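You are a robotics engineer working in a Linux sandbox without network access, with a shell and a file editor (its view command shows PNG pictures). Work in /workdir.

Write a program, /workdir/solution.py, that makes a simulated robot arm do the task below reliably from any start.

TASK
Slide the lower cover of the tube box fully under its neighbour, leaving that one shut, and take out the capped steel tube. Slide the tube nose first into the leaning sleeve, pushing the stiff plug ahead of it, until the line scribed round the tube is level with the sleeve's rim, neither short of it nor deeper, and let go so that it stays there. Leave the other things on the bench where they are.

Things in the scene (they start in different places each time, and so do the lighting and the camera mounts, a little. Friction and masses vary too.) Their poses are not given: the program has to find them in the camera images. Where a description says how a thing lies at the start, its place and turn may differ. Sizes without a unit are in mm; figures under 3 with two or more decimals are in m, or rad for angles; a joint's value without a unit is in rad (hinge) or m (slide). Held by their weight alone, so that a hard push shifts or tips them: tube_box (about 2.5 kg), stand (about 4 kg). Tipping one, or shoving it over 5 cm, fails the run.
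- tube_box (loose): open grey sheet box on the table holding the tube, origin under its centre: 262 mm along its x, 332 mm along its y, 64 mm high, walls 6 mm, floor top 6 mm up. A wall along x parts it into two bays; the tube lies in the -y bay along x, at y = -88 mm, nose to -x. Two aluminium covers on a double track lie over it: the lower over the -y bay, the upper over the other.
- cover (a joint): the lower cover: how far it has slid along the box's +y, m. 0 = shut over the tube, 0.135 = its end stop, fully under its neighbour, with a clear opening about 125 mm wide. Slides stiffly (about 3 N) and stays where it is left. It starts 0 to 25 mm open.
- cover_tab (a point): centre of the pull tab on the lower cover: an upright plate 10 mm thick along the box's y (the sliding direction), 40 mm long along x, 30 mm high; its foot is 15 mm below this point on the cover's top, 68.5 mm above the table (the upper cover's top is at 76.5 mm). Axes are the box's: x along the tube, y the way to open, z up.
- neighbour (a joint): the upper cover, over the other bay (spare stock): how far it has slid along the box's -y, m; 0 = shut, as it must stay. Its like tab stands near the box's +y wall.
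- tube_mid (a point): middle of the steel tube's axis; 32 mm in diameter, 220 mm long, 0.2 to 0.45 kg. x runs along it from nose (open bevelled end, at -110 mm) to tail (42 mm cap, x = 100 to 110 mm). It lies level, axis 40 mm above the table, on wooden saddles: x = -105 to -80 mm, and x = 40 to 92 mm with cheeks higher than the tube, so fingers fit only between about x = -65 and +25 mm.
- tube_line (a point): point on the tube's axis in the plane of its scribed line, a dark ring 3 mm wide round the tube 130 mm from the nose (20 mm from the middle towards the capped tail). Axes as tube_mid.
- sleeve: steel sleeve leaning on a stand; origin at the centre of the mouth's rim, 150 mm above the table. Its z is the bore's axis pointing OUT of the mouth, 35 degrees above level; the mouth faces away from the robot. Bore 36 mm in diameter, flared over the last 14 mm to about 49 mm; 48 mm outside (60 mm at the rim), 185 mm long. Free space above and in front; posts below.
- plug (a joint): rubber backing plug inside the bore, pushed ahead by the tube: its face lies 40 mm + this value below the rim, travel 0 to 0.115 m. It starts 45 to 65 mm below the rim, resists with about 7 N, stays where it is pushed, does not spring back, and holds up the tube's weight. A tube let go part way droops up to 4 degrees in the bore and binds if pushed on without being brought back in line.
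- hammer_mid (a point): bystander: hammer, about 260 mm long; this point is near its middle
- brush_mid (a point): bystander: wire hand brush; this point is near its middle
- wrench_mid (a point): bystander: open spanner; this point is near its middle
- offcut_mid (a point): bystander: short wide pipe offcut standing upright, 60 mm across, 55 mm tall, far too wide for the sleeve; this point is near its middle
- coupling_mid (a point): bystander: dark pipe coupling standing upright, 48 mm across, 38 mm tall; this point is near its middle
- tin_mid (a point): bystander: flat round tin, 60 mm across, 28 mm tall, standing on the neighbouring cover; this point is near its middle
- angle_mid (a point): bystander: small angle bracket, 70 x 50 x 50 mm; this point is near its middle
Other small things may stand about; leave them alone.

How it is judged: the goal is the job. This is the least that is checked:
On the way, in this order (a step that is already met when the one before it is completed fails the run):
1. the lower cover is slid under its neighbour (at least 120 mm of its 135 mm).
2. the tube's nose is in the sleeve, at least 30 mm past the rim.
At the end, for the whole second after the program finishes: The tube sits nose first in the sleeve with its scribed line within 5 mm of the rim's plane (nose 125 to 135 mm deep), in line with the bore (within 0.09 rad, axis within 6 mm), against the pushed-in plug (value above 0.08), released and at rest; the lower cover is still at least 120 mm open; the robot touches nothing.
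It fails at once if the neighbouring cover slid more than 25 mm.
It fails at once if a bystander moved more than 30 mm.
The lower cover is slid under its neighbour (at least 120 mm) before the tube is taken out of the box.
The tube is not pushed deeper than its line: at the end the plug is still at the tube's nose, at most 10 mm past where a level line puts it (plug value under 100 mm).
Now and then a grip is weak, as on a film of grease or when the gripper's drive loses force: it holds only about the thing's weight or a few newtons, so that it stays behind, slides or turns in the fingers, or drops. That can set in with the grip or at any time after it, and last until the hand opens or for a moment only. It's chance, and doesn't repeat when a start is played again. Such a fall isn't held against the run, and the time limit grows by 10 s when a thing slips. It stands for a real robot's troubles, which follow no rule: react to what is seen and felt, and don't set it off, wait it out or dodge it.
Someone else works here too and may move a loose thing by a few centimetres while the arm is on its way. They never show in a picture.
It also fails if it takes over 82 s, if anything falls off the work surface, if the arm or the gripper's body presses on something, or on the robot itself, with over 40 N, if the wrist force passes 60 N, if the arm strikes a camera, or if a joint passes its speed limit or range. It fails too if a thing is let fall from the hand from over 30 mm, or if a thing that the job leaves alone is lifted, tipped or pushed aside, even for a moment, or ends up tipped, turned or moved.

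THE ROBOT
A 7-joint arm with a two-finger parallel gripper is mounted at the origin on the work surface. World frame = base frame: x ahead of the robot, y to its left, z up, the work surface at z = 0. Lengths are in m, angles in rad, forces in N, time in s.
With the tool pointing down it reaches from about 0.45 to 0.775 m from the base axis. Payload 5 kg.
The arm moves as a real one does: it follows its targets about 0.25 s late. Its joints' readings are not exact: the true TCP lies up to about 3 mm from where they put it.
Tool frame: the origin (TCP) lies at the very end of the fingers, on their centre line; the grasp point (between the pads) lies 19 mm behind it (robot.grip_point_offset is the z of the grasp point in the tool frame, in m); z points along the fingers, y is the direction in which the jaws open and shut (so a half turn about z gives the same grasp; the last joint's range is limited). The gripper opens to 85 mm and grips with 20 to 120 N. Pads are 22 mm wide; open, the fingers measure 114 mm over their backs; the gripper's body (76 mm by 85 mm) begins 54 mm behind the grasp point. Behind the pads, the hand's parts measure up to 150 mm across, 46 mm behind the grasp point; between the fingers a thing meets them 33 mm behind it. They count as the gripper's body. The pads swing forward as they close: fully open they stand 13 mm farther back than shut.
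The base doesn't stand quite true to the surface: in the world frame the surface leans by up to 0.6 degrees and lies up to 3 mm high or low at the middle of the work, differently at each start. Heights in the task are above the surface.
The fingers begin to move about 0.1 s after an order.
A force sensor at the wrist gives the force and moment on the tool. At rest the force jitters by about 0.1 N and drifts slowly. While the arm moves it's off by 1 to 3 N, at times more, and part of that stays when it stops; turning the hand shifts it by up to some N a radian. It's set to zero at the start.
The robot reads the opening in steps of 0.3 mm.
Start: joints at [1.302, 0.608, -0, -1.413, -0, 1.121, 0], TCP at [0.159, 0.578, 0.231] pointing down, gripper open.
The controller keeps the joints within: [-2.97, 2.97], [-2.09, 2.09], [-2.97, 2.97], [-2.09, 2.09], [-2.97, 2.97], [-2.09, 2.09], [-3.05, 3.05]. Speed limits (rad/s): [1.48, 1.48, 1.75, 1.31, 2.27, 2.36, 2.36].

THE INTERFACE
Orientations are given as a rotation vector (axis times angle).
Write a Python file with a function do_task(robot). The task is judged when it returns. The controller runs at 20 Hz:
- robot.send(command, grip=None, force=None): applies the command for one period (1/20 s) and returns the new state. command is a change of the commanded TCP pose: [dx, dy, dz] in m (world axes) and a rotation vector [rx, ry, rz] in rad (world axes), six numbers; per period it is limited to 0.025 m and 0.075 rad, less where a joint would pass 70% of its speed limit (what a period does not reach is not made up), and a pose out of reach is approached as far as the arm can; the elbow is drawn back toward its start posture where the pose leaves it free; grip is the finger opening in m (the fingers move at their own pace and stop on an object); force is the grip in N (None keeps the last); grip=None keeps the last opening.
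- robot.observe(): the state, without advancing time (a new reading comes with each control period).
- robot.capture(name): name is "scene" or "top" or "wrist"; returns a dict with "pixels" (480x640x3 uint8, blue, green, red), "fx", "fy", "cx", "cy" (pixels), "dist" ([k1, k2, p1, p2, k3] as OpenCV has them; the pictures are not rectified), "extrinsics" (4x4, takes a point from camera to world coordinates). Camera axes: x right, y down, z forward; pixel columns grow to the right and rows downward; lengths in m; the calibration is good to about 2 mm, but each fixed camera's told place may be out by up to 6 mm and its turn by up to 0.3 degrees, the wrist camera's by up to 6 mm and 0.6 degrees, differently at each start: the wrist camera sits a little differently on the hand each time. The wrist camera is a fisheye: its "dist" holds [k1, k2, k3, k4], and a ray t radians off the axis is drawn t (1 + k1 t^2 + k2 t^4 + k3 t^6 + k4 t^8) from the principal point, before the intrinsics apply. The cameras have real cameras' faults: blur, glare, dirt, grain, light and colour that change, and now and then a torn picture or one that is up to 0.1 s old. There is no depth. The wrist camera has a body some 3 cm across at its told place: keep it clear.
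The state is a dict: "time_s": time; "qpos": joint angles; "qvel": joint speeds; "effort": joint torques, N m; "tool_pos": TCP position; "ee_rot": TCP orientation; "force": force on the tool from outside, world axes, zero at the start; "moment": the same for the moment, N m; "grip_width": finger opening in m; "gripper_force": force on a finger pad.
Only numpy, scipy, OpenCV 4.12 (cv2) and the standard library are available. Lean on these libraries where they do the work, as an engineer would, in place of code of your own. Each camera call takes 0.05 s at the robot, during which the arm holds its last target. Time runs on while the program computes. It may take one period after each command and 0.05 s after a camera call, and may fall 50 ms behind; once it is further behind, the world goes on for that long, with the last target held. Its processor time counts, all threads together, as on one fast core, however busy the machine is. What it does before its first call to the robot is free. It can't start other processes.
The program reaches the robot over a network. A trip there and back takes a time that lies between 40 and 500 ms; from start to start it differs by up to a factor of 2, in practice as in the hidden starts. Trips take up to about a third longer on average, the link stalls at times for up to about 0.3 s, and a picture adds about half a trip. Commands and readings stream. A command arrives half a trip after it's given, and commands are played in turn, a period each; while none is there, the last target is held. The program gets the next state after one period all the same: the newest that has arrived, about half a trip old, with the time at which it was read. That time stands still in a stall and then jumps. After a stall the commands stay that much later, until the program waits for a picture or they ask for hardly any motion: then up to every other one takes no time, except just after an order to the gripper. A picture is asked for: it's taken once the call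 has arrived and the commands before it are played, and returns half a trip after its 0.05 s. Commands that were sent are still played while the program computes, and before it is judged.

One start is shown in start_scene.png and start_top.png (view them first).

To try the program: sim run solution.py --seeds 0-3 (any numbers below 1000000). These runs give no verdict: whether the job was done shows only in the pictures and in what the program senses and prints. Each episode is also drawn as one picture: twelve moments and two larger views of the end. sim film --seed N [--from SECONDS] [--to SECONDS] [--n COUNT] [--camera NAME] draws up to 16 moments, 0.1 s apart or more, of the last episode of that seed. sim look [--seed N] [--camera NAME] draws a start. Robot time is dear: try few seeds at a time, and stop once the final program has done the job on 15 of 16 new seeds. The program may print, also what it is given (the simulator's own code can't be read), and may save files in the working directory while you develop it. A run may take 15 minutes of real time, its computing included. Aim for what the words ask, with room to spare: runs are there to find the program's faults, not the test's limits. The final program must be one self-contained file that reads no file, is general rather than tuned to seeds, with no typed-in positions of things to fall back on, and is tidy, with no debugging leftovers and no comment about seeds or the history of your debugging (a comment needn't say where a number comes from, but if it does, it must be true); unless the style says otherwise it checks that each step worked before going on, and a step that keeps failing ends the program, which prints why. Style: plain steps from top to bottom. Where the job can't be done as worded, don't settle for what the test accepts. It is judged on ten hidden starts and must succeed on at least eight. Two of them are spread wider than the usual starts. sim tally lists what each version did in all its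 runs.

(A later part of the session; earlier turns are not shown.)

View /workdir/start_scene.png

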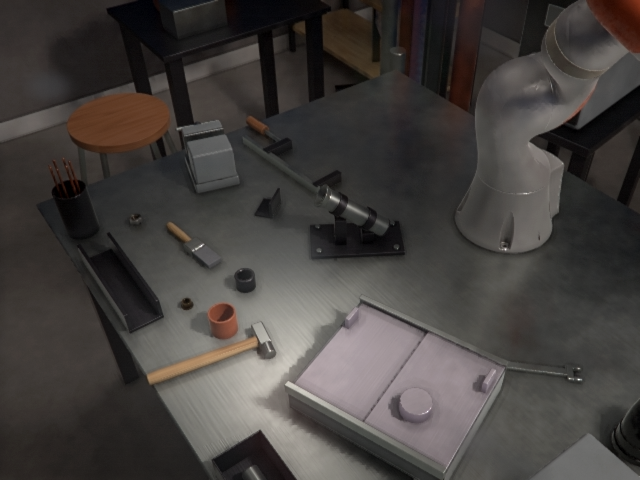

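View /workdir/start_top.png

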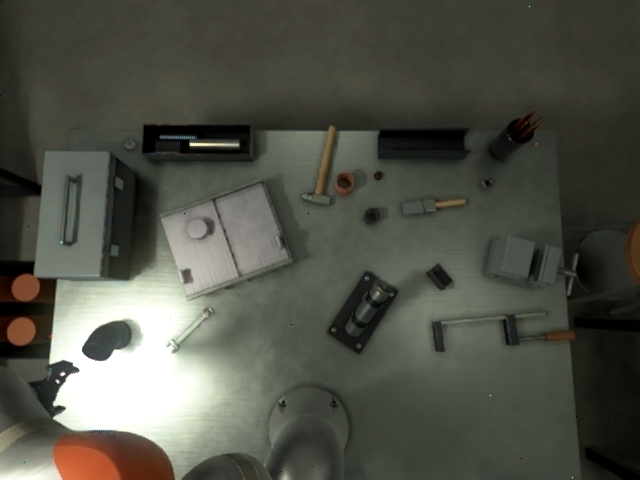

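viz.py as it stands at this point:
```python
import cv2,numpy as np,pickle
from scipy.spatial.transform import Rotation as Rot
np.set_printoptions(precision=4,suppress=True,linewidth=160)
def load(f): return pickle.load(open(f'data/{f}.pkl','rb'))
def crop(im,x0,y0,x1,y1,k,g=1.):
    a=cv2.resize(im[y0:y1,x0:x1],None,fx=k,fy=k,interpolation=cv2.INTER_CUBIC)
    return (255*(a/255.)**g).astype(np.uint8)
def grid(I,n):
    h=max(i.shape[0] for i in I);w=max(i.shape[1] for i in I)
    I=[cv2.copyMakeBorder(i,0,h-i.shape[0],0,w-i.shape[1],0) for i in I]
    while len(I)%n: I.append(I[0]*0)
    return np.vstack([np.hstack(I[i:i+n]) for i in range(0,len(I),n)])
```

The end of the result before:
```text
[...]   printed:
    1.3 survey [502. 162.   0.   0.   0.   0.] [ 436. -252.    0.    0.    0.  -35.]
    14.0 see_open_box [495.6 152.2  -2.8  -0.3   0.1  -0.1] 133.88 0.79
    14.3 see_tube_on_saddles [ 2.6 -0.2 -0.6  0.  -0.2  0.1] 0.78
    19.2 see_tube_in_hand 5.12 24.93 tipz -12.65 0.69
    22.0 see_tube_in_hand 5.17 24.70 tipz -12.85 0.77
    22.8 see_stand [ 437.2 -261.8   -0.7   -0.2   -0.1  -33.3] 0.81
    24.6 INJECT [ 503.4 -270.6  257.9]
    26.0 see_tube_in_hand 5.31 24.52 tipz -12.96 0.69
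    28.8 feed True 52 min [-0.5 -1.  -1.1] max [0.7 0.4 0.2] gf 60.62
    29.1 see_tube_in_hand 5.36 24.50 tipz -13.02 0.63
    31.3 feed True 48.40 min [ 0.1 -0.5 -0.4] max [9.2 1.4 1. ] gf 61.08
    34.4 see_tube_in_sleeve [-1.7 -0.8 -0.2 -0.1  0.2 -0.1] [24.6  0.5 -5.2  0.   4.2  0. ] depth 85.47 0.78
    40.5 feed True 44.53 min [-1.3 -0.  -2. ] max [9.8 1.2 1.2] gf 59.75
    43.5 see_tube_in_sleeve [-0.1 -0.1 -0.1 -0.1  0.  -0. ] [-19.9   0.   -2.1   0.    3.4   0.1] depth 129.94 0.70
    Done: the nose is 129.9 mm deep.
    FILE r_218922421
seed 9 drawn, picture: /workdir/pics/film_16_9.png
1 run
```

```bash
cd /workdir; sim film --seed 8 --from 29 --to 44 --n 16; python3 -c "
from viz import *
a,l,C=load('r_218858963')
cv2.imwrite('m.png',grid([c['pixels'] for c in a[-6:]],3))
for s,c,k in l[::4]:
  if s['time_s']>31: print('%.2f'%s['time_s'],(s['tool_pos']*1e3).round(),s['force'].round(1),s['moment'].round(2),round(s['grip_width']*1e3,1),round(s['gripper_force'],1))
"
```

View /workdir/m.png

```text
picture: /workdir/pics/part_0_8.png
31.02 [ 433. -111.  197.] [0.3 4.7 1.5] [-0.23 -0.37 -0.03] 50.1 0.0
31.22 [ 433. -111.  182.] [0.1 4.9 1.7] [-0.23 -0.38 -0.03] 50.1 0.0
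31.42 [ 432. -111.  158.] [0.4 4.2 0.8] [-0.23 -0.38 -0.05] 50.1 0.0
31.62 [ 431. -112.  128.] [1.1 5.3 0.7] [-0.24 -0.38 -0.04] 50.1 0.0
31.82 [ 431. -112.   99.] [0.4 5.3 1.1] [-0.23 -0.39 -0.04] 50.1 0.0
32.02 [ 430. -112.   76.] [0.7 4.9 0.3] [-0.23 -0.4  -0.05] 50.1 0.0
32.23 [ 430. -112.   64.] [0.4 4.6 1.4] [-0.23 -0.38 -0.03] 50.1 0.0
32.42 [ 430. -112.   55.] [ 2.  12.4  6.2] [ 0.66 -0.27 -0.52] 50.1 0.0
32.62 [ 430. -112.   45.] [ 2.2 11.7  5.2] [ 0.37 -0.3  -0.4 ] 50.1 0.0
32.83 [ 430. -112.   33.] [ 2.9 10.3  4.3] [ 0.32 -0.46 -0.33] 50.1 0.0
33.02 [ 430. -112.   22.] [3.1 9.  2.2] [ 0.22 -0.62 -0.21] 50.1 0.0
33.23 [ 430. -112.   12.] [ 3.7 10.1  1.8] [ 0.3  -0.63 -0.31] 50.1 0.0
33.42 [ 430. -112.    8.] [ 2.8 11.   4. ] [ 0.33 -0.44 -0.43] 50.1 0.0
33.62 [ 430. -112.    7.] [ 2.7 11.   4.8] [ 0.33 -0.33 -0.47] 50.1 0.0
33.82 [ 430. -112.    6.] [ 2.4 11.3  4.6] [ 0.36 -0.33 -0.49] 50.1 0.0
34.02 [ 429. -112.    6.] [0.3 4.1 9. ] [-0.01  0.21  0.01] 30.2 59.2
34.23 [ 429. -112.    6.] [0.3 4.  7.1] [-0.06  0.03  0.  ] 30.2 59.1
34.41 [ 429. -112.    6.] [0.3 4.6 1.1] [-0.22 -0.38 -0.05] 30.9 37.2
34.62 [ 429. -112.    9.] [ 0.   4.9 -1.6] [-0.3  -0.51 -0.03] 30.9 34.6
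34.83 [ 429. -112.   14.] [-0.1  5.  -0.2] [-0.24 -0.41 -0.05] 30.9 28.0
35.01 [ 429. -112.   19.] [ 2.   4.1 -4.5] [-0.53 -0.99 -0.05] 28.7 61.3
35.23 [ 429. -112.   35.] [ 0.3  5.  -3.7] [-0.43 -0.73 -0.04] 28.7 60.4
35.42 [ 430. -112.   59.] [ 0.5  4.8 -2.5] [-0.4  -0.69 -0.03] 28.7 60.4
35.62 [ 430. -112.   82.] [ 0.2  4.6 -2.8] [-0.38 -0.66 -0.04] 28.7 60.4
35.83 [ 430. -112.   93.] [ 0.9  4.6 -2.9] [-0.4  -0.68 -0.03] 28.7 60.4
36.02 [ 429. -112.   95.] [ 0.5  4.9 -3.2] [-0.41 -0.7  -0.03] 28.7 60.4
36.96 [ 429. -112.   96.] [ 0.4  4.9 -3.5] [-0.4  -0.71 -0.04] 28.7 60.4
37.14 [ 429. -112.  101.] [ 0.4  4.3 -4.9] [-0.42 -0.75 -0.03] 28.7 60.4
37.36 [ 430. -113.  134.] [ 0.4  4.9 -4.3] [-0.43 -0.75 -0.03] 28.7 60.4
37.56 [ 431. -113.  185.] [-1.   5.4 -3.2] [-0.41 -0.73 -0.03] 28.7 60.4
37.76 [ 431. -113.  239.] [ 0.6  4.9 -2.8] [-0.38 -0.68 -0.04] 28.7 60.4
37.96 [ 431. -112.  275.] [-0.5  3.8 -1.8] [-0.45 -0.61  0.  ] 28.7 60.4
38.16 [438. -97. 284.] [ 0.1  2.6 -2.4] [-0.52 -0.6   0.04] 28.7 60.4
38.36 [460. -60. 281.] [ 0.3  3.5 -2.5] [-0.42 -0.7   0.  ] 28.7 60.4
38.56 [487. -11. 274.] [ 1.2  4.7 -4. ] [-0.36 -0.75 -0.04] 28.7 60.4
38.75 [514.  37. 267.] [ 0.4  4.7 -3.2] [-0.28 -0.83 -0.07] 28.7 60.4
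38.96 [535.  78. 261.] [ 0.7  5.3 -2.4] [-0.16 -0.89 -0.11] 28.7 60.4
39.16 [542.  92. 258.] [-0.2  4.3 -3.3] [-0.26 -0.85 -0.06] 28.7 60.4
39.35 [544.  96. 258.] [-0.4  3.5 -3.1] [-0.29 -0.82 -0.03] 28.7 60.4
39.56 [544.  97. 258.] [-0.5  3.3 -3.3] [-0.3  -0.83 -0.03] 28.7 60.4
39.76 [544.  97. 257.] [-0.6  3.2 -2.6] [-0.29 -0.8  -0.02] 28.7 60.5
39.80 [544.  97. 256.] [-0.8  3.4 -2.5] [-0.29 -0.79 -0.05] 28.7 60.5
40.16 [544.  97. 234.] [-0.5  3.1 -2.4] [-0.28 -0.8  -0.04] 28.7 60.5
40.35 [544.  97. 217.] [-0.6  3.9 -3.1] [-0.28 -0.81 -0.05] 28.7 60.4
40.55 [544.  97. 195.] [-0.1  2.7 -3.3] [-0.29 -0.8  -0.03] 28.7 60.5
40.76 [545.  97. 170.] [ 0.3  4.  -3.7] [-0.3  -0.8  -0.03] 28.7 60.5
40.96 [544.  97. 148.] [-0.6  3.7 -4.2] [-0.3  -0.83 -0.04] 28.7 60.4
41.16 [544.  97. 134.] [-0.5  3.3 -3.8] [-0.31 -0.83 -0.04] 28.7 60.5
41.36 [544.  97. 129.] [-0.4  3.3 -3.6] [-0.29 -0.82 -0.04] 28.7 60.5
41.56 [544.  97. 128.] [-0.3  3.3 -3.5] [-0.3  -0.82 -0.04] 28.7 60.5
41.76 [544.  97. 128.] [-0.4  3.5 -3.4] [-0.3  -0.82 -0.04] 28.7 60.4
41.96 [544.  97. 127.] [-0.2  3.4 -2.8] [-0.3  -0.8  -0.04] 28.7 60.5
42.15 [544.  97. 122.] [-0.5  3.5 -3. ] [-0.29 -0.8  -0.04] 28.7 60.5
42.36 [544.  97. 113.] [-0.7  3.2 -2.7] [-0.28 -0.81 -0.04] 28.7 60.5
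42.56 [544.  97. 103.] [-0.4  3.4 -2.9] [-0.29 -0.8  -0.04] 28.7 60.4
42.75 [544.  97.  94.] [-0.2  3.5 -3.1] [-0.29 -0.82 -0.05] 28.7 60.4
42.96 [544.  97.  83.] [-0.1  3.6 -3.6] [-0.3  -0.81 -0.03] 28.7 60.5
43.16 [544.  97.  74.] [-0.5  3.8 -2.6] [-0.3  -0.79 -0.04] 28.7 60.4
43.35 [544.  97.  64.] [-0.1  3.4 -3.3] [-0.29 -0.8  -0.04] 28.7 60.4
43.55 [544.  97.  54.] [-0.5  3.5 -3.8] [-0.3  -0.81 -0.04] 28.7 60.4
43.76 [544.  97.  44.] [-0.2  3.9 -3.3] [-0.29 -0.81 -0.04] 28.7 60.5
```

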